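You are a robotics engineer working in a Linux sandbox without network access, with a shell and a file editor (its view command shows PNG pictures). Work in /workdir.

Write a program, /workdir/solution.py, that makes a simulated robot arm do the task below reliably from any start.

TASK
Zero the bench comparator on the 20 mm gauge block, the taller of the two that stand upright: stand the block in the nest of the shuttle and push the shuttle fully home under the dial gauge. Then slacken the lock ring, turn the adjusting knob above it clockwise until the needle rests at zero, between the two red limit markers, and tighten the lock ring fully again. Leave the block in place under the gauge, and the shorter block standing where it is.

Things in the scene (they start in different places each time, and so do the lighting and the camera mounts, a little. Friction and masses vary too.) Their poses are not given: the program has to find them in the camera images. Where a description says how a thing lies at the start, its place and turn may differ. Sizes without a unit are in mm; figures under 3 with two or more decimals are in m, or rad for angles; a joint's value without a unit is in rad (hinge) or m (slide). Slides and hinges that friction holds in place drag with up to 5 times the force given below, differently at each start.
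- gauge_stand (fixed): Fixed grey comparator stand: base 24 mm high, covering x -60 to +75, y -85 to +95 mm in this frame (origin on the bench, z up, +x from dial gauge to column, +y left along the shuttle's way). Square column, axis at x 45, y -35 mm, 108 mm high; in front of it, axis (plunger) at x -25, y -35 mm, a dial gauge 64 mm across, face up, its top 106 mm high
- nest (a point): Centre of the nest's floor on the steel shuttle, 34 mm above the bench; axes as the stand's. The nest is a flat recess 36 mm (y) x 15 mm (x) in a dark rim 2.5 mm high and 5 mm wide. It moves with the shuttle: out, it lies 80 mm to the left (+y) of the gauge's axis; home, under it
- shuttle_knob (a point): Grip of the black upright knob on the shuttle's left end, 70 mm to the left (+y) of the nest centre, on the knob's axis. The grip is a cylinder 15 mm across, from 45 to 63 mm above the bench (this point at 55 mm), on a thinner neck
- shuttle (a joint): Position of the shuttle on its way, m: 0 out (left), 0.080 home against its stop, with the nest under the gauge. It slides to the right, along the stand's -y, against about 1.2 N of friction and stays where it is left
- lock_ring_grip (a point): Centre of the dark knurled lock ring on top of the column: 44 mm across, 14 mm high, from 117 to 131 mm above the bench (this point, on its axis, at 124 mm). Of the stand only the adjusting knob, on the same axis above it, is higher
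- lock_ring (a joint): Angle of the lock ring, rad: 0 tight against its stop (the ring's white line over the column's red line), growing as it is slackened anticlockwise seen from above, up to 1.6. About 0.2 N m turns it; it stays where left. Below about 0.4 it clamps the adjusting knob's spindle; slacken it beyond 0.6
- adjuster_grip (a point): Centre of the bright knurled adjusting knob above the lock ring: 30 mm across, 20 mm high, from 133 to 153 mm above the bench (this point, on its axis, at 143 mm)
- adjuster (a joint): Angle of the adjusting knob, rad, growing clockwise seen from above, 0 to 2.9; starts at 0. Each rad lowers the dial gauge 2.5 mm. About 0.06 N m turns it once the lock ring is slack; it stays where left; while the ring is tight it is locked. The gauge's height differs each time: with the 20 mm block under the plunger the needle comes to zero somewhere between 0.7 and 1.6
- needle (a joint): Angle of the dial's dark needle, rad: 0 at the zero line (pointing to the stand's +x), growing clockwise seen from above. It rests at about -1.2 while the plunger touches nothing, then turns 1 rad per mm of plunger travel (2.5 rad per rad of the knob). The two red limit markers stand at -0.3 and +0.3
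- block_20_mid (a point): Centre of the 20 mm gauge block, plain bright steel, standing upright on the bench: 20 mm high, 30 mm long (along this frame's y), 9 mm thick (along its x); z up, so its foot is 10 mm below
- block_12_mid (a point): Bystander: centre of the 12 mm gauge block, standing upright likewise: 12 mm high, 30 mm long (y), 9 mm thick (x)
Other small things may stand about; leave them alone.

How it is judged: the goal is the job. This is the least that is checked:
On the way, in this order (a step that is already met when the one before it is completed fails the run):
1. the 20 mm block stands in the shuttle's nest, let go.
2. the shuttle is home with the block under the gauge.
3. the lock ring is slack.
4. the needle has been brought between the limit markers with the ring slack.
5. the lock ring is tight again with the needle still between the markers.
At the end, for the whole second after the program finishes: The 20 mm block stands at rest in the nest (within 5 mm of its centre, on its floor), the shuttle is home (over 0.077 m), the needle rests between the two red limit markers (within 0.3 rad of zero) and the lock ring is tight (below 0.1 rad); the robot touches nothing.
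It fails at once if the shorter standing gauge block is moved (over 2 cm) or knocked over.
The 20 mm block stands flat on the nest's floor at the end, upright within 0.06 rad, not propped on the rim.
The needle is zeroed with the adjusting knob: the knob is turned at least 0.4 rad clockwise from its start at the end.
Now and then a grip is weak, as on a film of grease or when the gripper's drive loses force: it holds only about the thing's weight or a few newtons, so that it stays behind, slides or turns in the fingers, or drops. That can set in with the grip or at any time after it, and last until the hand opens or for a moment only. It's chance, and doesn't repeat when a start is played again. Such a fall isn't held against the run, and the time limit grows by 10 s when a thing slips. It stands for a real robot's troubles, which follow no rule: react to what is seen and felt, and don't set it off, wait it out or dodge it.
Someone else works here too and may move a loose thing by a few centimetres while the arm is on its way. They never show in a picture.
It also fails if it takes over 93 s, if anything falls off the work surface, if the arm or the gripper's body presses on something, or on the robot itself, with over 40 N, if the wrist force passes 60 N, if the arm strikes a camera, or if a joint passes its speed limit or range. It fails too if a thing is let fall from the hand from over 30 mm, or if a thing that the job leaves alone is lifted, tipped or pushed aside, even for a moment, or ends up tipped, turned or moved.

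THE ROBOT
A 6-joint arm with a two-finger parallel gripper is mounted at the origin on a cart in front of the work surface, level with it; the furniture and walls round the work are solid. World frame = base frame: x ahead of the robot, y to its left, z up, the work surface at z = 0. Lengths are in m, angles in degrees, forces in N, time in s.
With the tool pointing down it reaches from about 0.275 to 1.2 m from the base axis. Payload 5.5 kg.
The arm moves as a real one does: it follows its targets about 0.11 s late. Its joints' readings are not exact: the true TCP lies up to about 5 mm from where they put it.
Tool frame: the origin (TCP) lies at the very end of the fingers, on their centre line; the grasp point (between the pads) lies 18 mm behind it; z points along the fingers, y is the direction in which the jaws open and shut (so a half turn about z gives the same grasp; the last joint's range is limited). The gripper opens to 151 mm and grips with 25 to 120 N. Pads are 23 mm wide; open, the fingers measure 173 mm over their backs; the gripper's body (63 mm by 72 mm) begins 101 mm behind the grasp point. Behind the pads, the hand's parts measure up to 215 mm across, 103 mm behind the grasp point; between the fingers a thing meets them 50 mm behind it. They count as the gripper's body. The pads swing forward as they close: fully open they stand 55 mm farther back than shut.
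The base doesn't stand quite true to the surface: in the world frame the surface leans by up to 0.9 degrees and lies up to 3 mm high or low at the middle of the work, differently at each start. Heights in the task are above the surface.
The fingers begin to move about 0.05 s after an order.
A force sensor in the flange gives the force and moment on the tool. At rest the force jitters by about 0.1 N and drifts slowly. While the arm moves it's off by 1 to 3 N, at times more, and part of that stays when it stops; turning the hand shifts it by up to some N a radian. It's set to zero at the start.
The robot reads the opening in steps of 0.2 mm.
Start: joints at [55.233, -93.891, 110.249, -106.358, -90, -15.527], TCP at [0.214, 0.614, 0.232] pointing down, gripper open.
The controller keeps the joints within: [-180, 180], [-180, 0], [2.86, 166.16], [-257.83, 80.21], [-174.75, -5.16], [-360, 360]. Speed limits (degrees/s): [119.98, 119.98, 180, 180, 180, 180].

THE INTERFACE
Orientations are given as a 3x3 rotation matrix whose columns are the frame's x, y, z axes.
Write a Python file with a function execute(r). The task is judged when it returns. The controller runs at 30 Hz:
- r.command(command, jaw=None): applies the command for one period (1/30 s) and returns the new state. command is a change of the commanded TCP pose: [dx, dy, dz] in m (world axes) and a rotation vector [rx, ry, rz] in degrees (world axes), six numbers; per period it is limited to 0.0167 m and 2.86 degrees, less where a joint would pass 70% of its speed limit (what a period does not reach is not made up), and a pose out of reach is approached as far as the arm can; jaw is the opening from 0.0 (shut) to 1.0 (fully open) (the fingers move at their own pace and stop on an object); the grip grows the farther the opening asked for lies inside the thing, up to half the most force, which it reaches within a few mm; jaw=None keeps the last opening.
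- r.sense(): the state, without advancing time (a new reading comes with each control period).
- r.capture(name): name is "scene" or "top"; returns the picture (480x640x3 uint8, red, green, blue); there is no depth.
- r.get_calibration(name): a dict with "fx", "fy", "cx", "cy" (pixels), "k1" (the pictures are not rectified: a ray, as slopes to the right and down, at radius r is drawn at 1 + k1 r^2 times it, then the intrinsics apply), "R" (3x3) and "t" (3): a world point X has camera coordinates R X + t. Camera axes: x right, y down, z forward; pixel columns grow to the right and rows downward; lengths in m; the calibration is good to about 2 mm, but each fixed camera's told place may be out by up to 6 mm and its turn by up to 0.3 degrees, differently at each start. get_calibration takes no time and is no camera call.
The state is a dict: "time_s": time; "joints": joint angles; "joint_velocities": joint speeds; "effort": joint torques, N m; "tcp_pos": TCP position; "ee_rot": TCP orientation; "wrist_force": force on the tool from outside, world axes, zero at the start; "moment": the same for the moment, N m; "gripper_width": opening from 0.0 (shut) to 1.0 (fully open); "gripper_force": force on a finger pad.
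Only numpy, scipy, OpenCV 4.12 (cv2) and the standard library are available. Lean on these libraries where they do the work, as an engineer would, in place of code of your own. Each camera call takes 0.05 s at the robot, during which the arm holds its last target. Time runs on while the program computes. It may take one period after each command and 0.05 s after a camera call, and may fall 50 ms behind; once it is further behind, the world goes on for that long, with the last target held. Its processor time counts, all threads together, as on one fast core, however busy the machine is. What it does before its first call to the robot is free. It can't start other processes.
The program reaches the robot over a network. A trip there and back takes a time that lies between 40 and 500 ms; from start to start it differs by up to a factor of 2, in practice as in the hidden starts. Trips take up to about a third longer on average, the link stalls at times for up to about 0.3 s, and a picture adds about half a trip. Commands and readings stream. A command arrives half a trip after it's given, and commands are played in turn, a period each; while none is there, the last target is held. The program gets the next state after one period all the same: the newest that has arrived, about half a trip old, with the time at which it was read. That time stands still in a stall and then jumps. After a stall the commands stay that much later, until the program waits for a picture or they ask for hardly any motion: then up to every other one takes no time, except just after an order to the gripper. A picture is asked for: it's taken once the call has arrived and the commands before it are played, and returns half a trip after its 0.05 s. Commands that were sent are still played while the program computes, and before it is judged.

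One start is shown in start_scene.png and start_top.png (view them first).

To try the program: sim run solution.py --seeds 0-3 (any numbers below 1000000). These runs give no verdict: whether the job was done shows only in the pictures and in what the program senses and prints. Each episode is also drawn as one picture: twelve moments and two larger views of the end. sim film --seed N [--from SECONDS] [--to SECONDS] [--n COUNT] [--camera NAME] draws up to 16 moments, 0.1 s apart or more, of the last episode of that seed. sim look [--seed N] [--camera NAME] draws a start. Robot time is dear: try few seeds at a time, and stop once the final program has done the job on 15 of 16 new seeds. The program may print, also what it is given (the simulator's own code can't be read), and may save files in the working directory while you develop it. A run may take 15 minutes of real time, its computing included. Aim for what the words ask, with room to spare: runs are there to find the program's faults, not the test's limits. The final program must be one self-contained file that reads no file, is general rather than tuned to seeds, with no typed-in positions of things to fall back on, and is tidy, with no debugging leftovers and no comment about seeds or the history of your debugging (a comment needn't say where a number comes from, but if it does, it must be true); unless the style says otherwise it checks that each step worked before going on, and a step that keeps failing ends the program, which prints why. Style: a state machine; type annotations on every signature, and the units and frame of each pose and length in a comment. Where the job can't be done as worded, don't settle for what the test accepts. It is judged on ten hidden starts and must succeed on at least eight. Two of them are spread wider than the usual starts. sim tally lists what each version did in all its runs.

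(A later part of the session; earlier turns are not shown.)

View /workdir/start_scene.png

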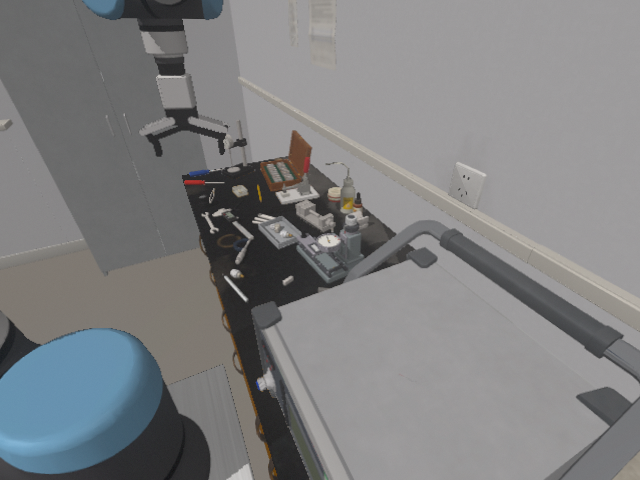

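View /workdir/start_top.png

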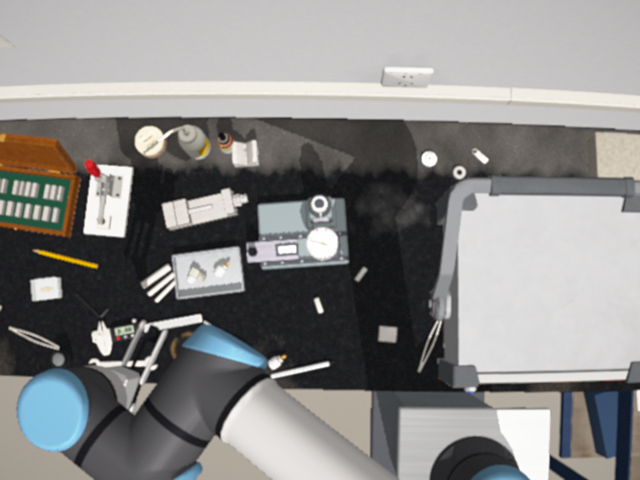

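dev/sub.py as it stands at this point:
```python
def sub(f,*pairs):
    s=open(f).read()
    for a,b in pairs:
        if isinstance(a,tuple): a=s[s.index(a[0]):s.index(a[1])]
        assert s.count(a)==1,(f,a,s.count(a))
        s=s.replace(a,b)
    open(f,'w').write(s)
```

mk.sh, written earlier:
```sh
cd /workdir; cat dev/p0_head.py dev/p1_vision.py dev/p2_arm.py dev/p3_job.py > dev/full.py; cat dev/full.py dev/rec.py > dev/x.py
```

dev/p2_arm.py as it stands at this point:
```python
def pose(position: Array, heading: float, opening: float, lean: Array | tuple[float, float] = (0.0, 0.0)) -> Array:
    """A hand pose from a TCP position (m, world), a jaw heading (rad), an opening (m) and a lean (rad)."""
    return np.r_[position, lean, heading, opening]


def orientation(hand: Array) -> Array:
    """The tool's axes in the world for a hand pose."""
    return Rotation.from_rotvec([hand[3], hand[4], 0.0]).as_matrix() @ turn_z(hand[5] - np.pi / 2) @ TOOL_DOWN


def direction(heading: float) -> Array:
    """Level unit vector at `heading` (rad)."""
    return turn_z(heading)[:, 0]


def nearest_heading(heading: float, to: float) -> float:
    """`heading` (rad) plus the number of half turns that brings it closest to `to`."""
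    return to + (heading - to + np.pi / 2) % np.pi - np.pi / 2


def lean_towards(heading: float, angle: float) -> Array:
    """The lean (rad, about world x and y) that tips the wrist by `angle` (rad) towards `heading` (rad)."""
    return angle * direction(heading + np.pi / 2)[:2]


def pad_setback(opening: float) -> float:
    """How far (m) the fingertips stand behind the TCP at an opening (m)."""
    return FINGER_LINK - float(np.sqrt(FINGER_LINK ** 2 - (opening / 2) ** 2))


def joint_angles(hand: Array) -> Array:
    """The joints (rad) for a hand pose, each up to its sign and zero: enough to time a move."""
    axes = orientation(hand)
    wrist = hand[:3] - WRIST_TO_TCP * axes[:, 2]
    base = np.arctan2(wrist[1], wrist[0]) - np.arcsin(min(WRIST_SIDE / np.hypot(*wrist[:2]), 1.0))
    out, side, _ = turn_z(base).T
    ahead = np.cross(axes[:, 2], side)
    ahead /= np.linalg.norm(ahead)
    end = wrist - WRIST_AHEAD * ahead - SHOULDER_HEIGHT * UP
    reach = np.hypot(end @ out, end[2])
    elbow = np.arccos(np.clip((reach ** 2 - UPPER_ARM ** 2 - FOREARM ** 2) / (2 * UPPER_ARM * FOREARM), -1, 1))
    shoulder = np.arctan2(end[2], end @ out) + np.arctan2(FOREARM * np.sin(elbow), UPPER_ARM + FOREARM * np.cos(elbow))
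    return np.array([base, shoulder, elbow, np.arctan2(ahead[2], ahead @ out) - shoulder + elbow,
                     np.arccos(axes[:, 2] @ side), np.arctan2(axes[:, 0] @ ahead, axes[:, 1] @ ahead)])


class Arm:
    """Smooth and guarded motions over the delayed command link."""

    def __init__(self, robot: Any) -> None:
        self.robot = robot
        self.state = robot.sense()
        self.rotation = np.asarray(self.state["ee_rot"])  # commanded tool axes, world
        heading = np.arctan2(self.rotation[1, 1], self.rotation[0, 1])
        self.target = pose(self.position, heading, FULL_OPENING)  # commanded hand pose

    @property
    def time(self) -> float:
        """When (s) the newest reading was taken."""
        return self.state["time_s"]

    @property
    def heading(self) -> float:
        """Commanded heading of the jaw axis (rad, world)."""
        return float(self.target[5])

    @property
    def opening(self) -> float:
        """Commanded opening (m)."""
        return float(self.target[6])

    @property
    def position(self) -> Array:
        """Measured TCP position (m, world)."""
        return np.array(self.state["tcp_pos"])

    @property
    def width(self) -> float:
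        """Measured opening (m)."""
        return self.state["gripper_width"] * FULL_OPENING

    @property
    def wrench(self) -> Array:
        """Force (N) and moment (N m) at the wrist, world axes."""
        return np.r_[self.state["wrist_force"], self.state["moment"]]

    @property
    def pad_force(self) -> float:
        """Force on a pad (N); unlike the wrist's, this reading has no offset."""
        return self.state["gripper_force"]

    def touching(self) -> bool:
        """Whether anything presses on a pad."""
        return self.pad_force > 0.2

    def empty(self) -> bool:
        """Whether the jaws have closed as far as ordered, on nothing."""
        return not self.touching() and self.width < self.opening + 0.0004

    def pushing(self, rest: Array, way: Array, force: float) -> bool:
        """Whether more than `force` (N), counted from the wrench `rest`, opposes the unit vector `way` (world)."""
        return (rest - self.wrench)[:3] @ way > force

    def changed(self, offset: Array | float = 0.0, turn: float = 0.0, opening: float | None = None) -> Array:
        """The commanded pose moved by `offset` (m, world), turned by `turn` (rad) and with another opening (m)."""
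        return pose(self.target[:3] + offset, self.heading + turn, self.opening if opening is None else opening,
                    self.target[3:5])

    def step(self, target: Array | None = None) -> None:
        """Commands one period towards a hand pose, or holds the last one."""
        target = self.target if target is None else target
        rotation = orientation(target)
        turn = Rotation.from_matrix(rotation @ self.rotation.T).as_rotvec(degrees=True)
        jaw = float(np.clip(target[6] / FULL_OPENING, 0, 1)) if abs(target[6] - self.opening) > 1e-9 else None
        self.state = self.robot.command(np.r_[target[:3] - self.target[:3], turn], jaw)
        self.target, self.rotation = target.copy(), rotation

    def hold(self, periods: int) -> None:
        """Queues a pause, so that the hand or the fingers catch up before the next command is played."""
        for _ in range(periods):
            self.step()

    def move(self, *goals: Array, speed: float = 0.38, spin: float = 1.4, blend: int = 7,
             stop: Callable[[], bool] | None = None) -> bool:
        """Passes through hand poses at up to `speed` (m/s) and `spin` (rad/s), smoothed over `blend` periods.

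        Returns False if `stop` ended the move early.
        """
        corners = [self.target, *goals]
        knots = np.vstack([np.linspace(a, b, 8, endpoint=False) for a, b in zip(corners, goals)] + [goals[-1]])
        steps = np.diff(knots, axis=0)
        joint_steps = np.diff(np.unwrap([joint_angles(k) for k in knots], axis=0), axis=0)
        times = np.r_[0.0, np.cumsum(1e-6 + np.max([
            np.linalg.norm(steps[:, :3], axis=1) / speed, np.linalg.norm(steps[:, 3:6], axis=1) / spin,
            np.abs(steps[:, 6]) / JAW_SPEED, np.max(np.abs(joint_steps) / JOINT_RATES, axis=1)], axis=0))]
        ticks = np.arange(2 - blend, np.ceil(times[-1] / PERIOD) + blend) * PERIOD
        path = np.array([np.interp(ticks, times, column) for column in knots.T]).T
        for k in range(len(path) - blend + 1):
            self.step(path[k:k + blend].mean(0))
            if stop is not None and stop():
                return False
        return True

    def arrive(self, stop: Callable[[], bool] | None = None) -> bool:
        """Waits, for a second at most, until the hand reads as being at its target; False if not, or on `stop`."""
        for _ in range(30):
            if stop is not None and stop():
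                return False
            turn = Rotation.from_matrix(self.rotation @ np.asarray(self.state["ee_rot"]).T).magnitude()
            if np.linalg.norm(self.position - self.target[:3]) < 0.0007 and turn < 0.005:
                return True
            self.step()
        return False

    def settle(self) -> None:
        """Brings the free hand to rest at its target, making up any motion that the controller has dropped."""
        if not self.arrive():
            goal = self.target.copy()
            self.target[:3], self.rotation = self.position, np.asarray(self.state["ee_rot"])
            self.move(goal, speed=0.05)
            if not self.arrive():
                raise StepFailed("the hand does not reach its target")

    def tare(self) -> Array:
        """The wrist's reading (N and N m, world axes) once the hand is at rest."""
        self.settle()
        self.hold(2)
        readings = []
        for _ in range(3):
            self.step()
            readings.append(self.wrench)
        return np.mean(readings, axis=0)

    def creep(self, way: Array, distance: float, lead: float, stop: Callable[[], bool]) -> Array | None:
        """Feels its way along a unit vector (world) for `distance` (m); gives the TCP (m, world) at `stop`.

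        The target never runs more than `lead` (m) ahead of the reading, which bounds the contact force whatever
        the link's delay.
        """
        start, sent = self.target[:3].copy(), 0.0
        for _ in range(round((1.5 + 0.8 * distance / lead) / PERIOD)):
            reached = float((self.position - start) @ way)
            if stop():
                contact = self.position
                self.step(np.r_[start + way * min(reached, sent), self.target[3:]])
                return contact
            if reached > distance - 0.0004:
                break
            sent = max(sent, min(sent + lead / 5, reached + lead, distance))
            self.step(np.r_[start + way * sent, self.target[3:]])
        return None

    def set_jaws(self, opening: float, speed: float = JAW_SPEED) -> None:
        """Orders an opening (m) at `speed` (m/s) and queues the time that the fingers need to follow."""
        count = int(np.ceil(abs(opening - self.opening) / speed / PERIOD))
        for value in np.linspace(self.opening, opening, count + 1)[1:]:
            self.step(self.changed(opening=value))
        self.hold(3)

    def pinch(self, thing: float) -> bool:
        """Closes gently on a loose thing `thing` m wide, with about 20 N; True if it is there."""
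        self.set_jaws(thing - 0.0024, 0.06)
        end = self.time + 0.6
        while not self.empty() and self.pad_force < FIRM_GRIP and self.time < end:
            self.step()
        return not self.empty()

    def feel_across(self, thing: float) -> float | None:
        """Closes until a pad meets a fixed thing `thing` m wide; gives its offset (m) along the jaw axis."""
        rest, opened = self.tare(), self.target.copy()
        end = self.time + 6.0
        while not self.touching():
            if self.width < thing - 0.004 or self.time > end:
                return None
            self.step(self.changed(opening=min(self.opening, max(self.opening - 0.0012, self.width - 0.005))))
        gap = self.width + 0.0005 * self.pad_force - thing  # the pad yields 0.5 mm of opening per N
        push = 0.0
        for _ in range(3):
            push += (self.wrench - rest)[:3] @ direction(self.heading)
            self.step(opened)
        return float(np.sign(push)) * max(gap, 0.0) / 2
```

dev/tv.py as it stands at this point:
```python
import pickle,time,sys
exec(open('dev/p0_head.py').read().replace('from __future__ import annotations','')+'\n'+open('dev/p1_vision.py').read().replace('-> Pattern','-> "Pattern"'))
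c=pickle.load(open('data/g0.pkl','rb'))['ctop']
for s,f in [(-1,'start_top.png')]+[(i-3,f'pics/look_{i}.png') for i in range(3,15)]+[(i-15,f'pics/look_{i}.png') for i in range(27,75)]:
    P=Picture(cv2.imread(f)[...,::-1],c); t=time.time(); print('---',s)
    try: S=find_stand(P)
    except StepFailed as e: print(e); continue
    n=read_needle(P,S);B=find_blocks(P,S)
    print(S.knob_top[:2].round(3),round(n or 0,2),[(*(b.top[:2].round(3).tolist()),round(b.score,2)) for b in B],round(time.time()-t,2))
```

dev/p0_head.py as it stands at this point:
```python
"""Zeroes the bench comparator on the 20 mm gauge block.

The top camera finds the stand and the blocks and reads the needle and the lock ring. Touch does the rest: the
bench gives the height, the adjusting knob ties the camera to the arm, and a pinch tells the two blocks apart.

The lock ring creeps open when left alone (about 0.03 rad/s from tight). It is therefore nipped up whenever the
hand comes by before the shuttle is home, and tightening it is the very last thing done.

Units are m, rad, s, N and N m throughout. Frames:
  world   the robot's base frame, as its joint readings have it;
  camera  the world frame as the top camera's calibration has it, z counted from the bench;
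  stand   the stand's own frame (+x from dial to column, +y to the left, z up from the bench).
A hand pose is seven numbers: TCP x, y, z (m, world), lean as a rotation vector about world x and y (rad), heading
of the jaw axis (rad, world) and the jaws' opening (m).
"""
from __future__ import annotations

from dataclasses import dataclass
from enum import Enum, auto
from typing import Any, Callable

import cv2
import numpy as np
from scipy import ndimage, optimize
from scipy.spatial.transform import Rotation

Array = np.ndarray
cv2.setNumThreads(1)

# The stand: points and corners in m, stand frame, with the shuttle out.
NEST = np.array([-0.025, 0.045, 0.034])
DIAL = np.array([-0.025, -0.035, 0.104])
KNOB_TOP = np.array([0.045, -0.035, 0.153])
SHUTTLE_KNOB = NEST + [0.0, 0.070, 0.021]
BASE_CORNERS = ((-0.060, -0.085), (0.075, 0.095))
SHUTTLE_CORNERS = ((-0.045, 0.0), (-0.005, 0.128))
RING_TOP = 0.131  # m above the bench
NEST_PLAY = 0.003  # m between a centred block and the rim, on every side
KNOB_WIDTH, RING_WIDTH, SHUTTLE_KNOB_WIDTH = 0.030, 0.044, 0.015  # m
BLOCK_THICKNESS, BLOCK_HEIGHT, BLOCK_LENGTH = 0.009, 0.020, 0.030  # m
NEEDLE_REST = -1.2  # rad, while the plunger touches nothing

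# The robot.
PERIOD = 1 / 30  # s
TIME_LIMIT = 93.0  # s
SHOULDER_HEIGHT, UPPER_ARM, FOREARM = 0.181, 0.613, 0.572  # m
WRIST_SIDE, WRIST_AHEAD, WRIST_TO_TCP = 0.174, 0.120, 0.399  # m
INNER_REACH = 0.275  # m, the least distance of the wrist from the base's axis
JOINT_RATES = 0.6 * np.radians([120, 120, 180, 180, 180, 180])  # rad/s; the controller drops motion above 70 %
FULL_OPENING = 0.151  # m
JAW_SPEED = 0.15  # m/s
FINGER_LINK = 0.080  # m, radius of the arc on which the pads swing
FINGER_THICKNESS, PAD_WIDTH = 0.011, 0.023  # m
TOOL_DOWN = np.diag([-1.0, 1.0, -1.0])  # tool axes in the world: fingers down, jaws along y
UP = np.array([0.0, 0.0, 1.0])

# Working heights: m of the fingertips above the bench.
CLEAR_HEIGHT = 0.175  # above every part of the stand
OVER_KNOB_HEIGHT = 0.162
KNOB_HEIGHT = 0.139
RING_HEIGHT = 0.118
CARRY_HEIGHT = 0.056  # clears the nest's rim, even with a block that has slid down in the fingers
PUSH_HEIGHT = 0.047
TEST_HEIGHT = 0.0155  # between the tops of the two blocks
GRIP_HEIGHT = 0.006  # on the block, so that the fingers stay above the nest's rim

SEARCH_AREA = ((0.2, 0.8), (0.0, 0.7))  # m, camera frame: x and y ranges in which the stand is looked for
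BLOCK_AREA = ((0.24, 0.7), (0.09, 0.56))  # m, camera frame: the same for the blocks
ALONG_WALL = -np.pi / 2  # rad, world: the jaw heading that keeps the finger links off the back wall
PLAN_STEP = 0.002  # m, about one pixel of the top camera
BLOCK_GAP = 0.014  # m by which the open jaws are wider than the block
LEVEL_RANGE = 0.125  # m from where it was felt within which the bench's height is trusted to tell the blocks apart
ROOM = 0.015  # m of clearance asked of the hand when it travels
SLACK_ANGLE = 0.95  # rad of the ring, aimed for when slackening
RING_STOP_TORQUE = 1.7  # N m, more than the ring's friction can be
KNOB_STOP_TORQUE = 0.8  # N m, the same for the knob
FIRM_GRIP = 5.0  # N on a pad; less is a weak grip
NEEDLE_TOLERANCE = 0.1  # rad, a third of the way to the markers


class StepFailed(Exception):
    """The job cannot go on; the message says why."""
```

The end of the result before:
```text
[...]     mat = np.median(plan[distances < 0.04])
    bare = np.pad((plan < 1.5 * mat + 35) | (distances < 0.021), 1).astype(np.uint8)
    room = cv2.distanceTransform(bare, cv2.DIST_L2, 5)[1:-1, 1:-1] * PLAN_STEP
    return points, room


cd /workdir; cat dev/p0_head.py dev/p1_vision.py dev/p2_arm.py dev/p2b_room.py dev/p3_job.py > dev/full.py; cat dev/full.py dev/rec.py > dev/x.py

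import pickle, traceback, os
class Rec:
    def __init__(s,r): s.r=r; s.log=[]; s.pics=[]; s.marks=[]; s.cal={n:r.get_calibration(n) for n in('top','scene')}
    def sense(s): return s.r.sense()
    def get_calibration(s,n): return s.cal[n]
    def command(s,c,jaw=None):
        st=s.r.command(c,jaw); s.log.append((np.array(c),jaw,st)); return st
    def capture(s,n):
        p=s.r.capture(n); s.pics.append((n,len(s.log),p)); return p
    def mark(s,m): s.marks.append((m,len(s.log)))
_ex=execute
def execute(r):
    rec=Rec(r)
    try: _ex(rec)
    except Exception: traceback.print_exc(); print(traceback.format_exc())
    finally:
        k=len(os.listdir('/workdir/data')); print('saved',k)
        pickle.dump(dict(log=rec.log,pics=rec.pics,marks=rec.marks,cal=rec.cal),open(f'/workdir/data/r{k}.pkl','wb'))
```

```bash
cd /workdir; cat > /tmp/e.py <<'EOF'
import sys;sys.path.insert(0,'dev'); from sub import sub
sub('dev/p2_arm.py',
('''        gap = self.width + 0.0005 * self.pad_force - thing  # the pad yields 0.5 mm of opening per N
        push = 0.0
        for _ in range(3):
            push += (self.wrench - rest)[:3] @ direction(self.heading)
            self.step(opened)
        return float(np.sign(push)) * max(gap, 0.0) / 2
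''','''        readings = []
        for _ in range(4):
            readings.append((float((self.wrench - rest)[:3] @ direction(self.heading)), self.width))
            self.step(opened)
        push, width = max(readings, key=lambda reading: abs(reading[0]))
        print('DBG feel', [(round(a,1), round(b*1e3,1)) for a,b in readings])
        # With one pad on the thing the offset is half the gap plus what that pad yields; with both, they share it.
        give = abs(push) / PAD_STIFFNESS
        return float(np.sign(push)) * max((width - thing) / 2 + give, give / 2)
'''),
('''        end = self.time + 0.6
        while not self.empty() and self.pad_force < FIRM_GRIP and self.time < end:
            self.step()
        return not self.empty()
''','''        end = self.time + 1.2
        while not self.empty() and self.pad_force < FIRM_GRIP and self.time < end:
            self.step()
        return not self.empty() and self.width < thing + 0.002
'''),
('''        """Waits, for a second at most, until the hand reads as being at its target; False if not, or on `stop`."""
        for _ in range(30):
''','''        """Waits, for 1.2 s at most, until the hand reads as being at its target; False if not, or on `stop`."""
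        end = self.time + 1.2
        while self.time < end:
'''))
sub('dev/p0_head.py',('FINGER_THICKNESS, PAD_WIDTH = 0.011, 0.023  # m\n','FINGER_THICKNESS, PAD_WIDTH = 0.011, 0.023  # m\nPAD_STIFFNESS = 8000.0  # N/m\n'))
EOF
python3 /tmp/e.py; sh dev/mk.sh; sim run dev/x.py --seeds 7,200 2>&1 | cut -c1-200
```

```text
seed 7: ran (60.57 s, 0.53 s of it while the program computed)
  peaks (forces smoothed over 0.04 s; joint_speed as a share of its limit): {'wrist_N': 28.99, 'joint_speed': 0.51}
  printed:
      0.0 s  SURVEY
    DBG [ 0.979  0.983  0.987 -0.148] [ 0.2 -1.9  0. ] [ -2.4 -79.   70. ] [-2.4 69.3 21. ]
      0.0 s  TOUCH_BENCH
      5.4 s  TOUCH_KNOB
    DBG feel [(1.2, 37.6), (4.5, 37.0), (8.7, 36.1), (7.8, 35.6)]
    DBG feel [(-0.0, 28.3), (0.1, 28.3), (0.4, 28.3), (-0.2, 28.3)]
    DBG shift [ 0.  -4.1  1.1]
     11.9 s  SECURE_RING
    DBG needle 0.98 0.117 0.002 -1.21
    DBG ring 0.45 0.0 0.23
     12.8 s  needle -1.21 rad, ring 0.24 rad
    DBG twist -0.54 1 [0.29 2.09] 60
     15.8 s  LOOK_AT_BLOCKS
    DBG moved {0: (array([-0., -0.,  0.]), 0.94), 1: (array([-0.,  0.,  0.]), 0.93)}
     16.8 s  TEST_BLOCK
    DBG grasp Grasp(heading=np.float64(-1.6525604108813603), lengthwise=False, lean=0.0) 0.050570678
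     20.4 s  TEST_BLOCK
    DBG grasp Grasp(heading=np.float64(-1.7295995613103614), lengthwise=False, lean=0.0) 0.04160033584330883
     23.5 s  PICK
     24.2 s  CARRY
     26.3 s  SEAT
    DBG floor 0 0 1.45
    DBG wall 3.47
     30.3 s  SECURE_RING
    DBG needle 0.98 0.118 0.001 -1.21
    DBG ring 0.44 0.02 0.27
     32.1 s  needle -1.21 rad, ring 0.28 rad
    DBG twist -0.58 1 [0.28 1.81] 60
     35.0 s  PUSH_HOME
    DBG home -0.7360893392366805
     39.7 s  SLACKEN
    DBG twist 0.75 1 [0.13 0.27] 60
    DBG needle 0.98 0.117 0.002 -1.21
    DBG ring 0.35 0.05 0.91
     44.7 s  needle -1.21 rad, ring 0.91 rad
     44.7 s  ADJUST
    DBG twist -0.8 1 [0.07 0.12] 52
    DBG needle 0.98 0.126 0.004 -1.02
    DBG ring 0.37 0.05 0.98
     48.4 s  needle -1.02 rad, ring 0.97 rad
    DBG gain False 0.2484005464897196 0.8
     48.4 s  ADJUST
    DBG twist -0.68 1 [0.11 0.14] 52
    DBG needle 0.98 0.095 0.0 -0.09
    DBG ring 0.35 0.03 1.02
     52.0 s  needle -0.10 rad, ring 1.02 rad
    DBG gain True 1.3530772881663027 1.4770141474799199
     52.0 s  TIGHTEN
    DBG twist -1.32 1 [0.27 2.44] 60
     55.8 s  INSPECT
    DBG needle 0.98 0.093 -0.0 -0.08
    DBG ring 0.37 0.01 0.0
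     56.6 s  needle -0.10 rad, ring 0.01 rad
     56.6 s  TIGHTEN
    DBG twist -0.31 1 [0.32 2.08] 60
     59.1 s  DONE
    saved 26
seed 200: ran (54.46 s, 0.56 s of it while the program computed)
  peaks (forces smoothed over 0.04 s; joint_speed as a share of its limit): {'wrist_N': 28.35, 'joint_speed': 0.52}
  printed:
      0.0 s  SURVEY
    DBG [ 0.985  0.985  0.976 -0.183] [ 0.3 -0.3  0. ] [ -1.9 -77.   70. ] [-1.9 68.8 21. ]
      0.0 s  TOUCH_BENCH
      5.1 s  TOUCH_KNOB
    DBG feel [(-0.1, 33.2), (-4.4, 32.5), (-7.8, 31.9), (-12.0, 30.8)]
    DBG feel [(0.5, 37.8), (4.0, 37.2), (6.0, 36.3), (7.5, 35.6)]
    DBG shift [5.2 1.9 1. ]
     11.1 s  SECURE_RING
    DBG needle 0.99 0.112 0.004 -1.21
    DBG ring 0.3 0.02 0.26
     12.0 s  needle -1.21 rad, ring 0.27 rad
    DBG twist -0.57 1 [0.31 2.33] 60
     14.7 s  LOOK_AT_BLOCKS
    DBG moved {0: (array([-0.,  0.,  0.]), 0.93)}
     15.6 s  TEST_BLOCK
    DBG grasp Grasp(heading=np.float64(-2.534220190567247), lengthwise=False, lean=0.0) 0.07076991
     19.0 s  PICK
     19.6 s  CARRY
     21.1 s  SEAT
    DBG floor 0 0 2.82
    DBG wall 4.33
     24.8 s  SECURE_RING
    DBG needle 0.99 0.113 0.004 -1.21
    DBG ring 0.29 -0.0 0.26
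     26.7 s  needle -1.21 rad, ring 0.26 rad
    DBG twist -0.56 1 [0.31 2.35] 60
     29.6 s  PUSH_HOME
    DBG home -0.32457562096919795
     34.5 s  SLACKEN
    DBG twist 0.75 1 [0.23 0.26] 60
    DBG needle 0.99 0.112 0.004 -1.21
    DBG ring 0.33 0.03 0.9
     38.5 s  needle -1.21 rad, ring 0.91 rad
     38.5 s  ADJUST
    DBG twist -0.8 1 [0.1  0.12] 53
    DBG needle 0.99 0.112 0.001 -0.84
    DBG ring 0.35 0.01 0.99
     42.5 s  needle -0.84 rad, ring 1.00 rad
    DBG gain False 0.46523118953819304 0.8
     42.5 s  ADJUST
    DBG twist -0.56 1 [0.11 0.14] 53
    DBG needle 0.98 0.116 0.0 -0.04
    DBG ring 0.34 0.01 1.02
     45.9 s  needle -0.04 rad, ring 1.04 rad
    DBG gain True 1.4336376768550412 1.3603378298951916
     45.9 s  TIGHTEN
    DBG twist -1.34 1 [0.29 1.96] 60
     49.6 s  INSPECT
    DBG needle 0.98 0.124 0.001 -0.03
    DBG ring 0.36 0.03 0.05
     50.4 s  needle -0.03 rad, ring 0.05 rad
     50.4 s  TIGHTEN
    DBG twist -0.35 1 [0.33 2.28] 60
     53.0 s  DONE
    saved 25
seed 7 drawn, picture: /workdir/pics/film_27_7.png
seed 200 drawn, picture: /workdir/pics/film_27_200.png
2 run
```

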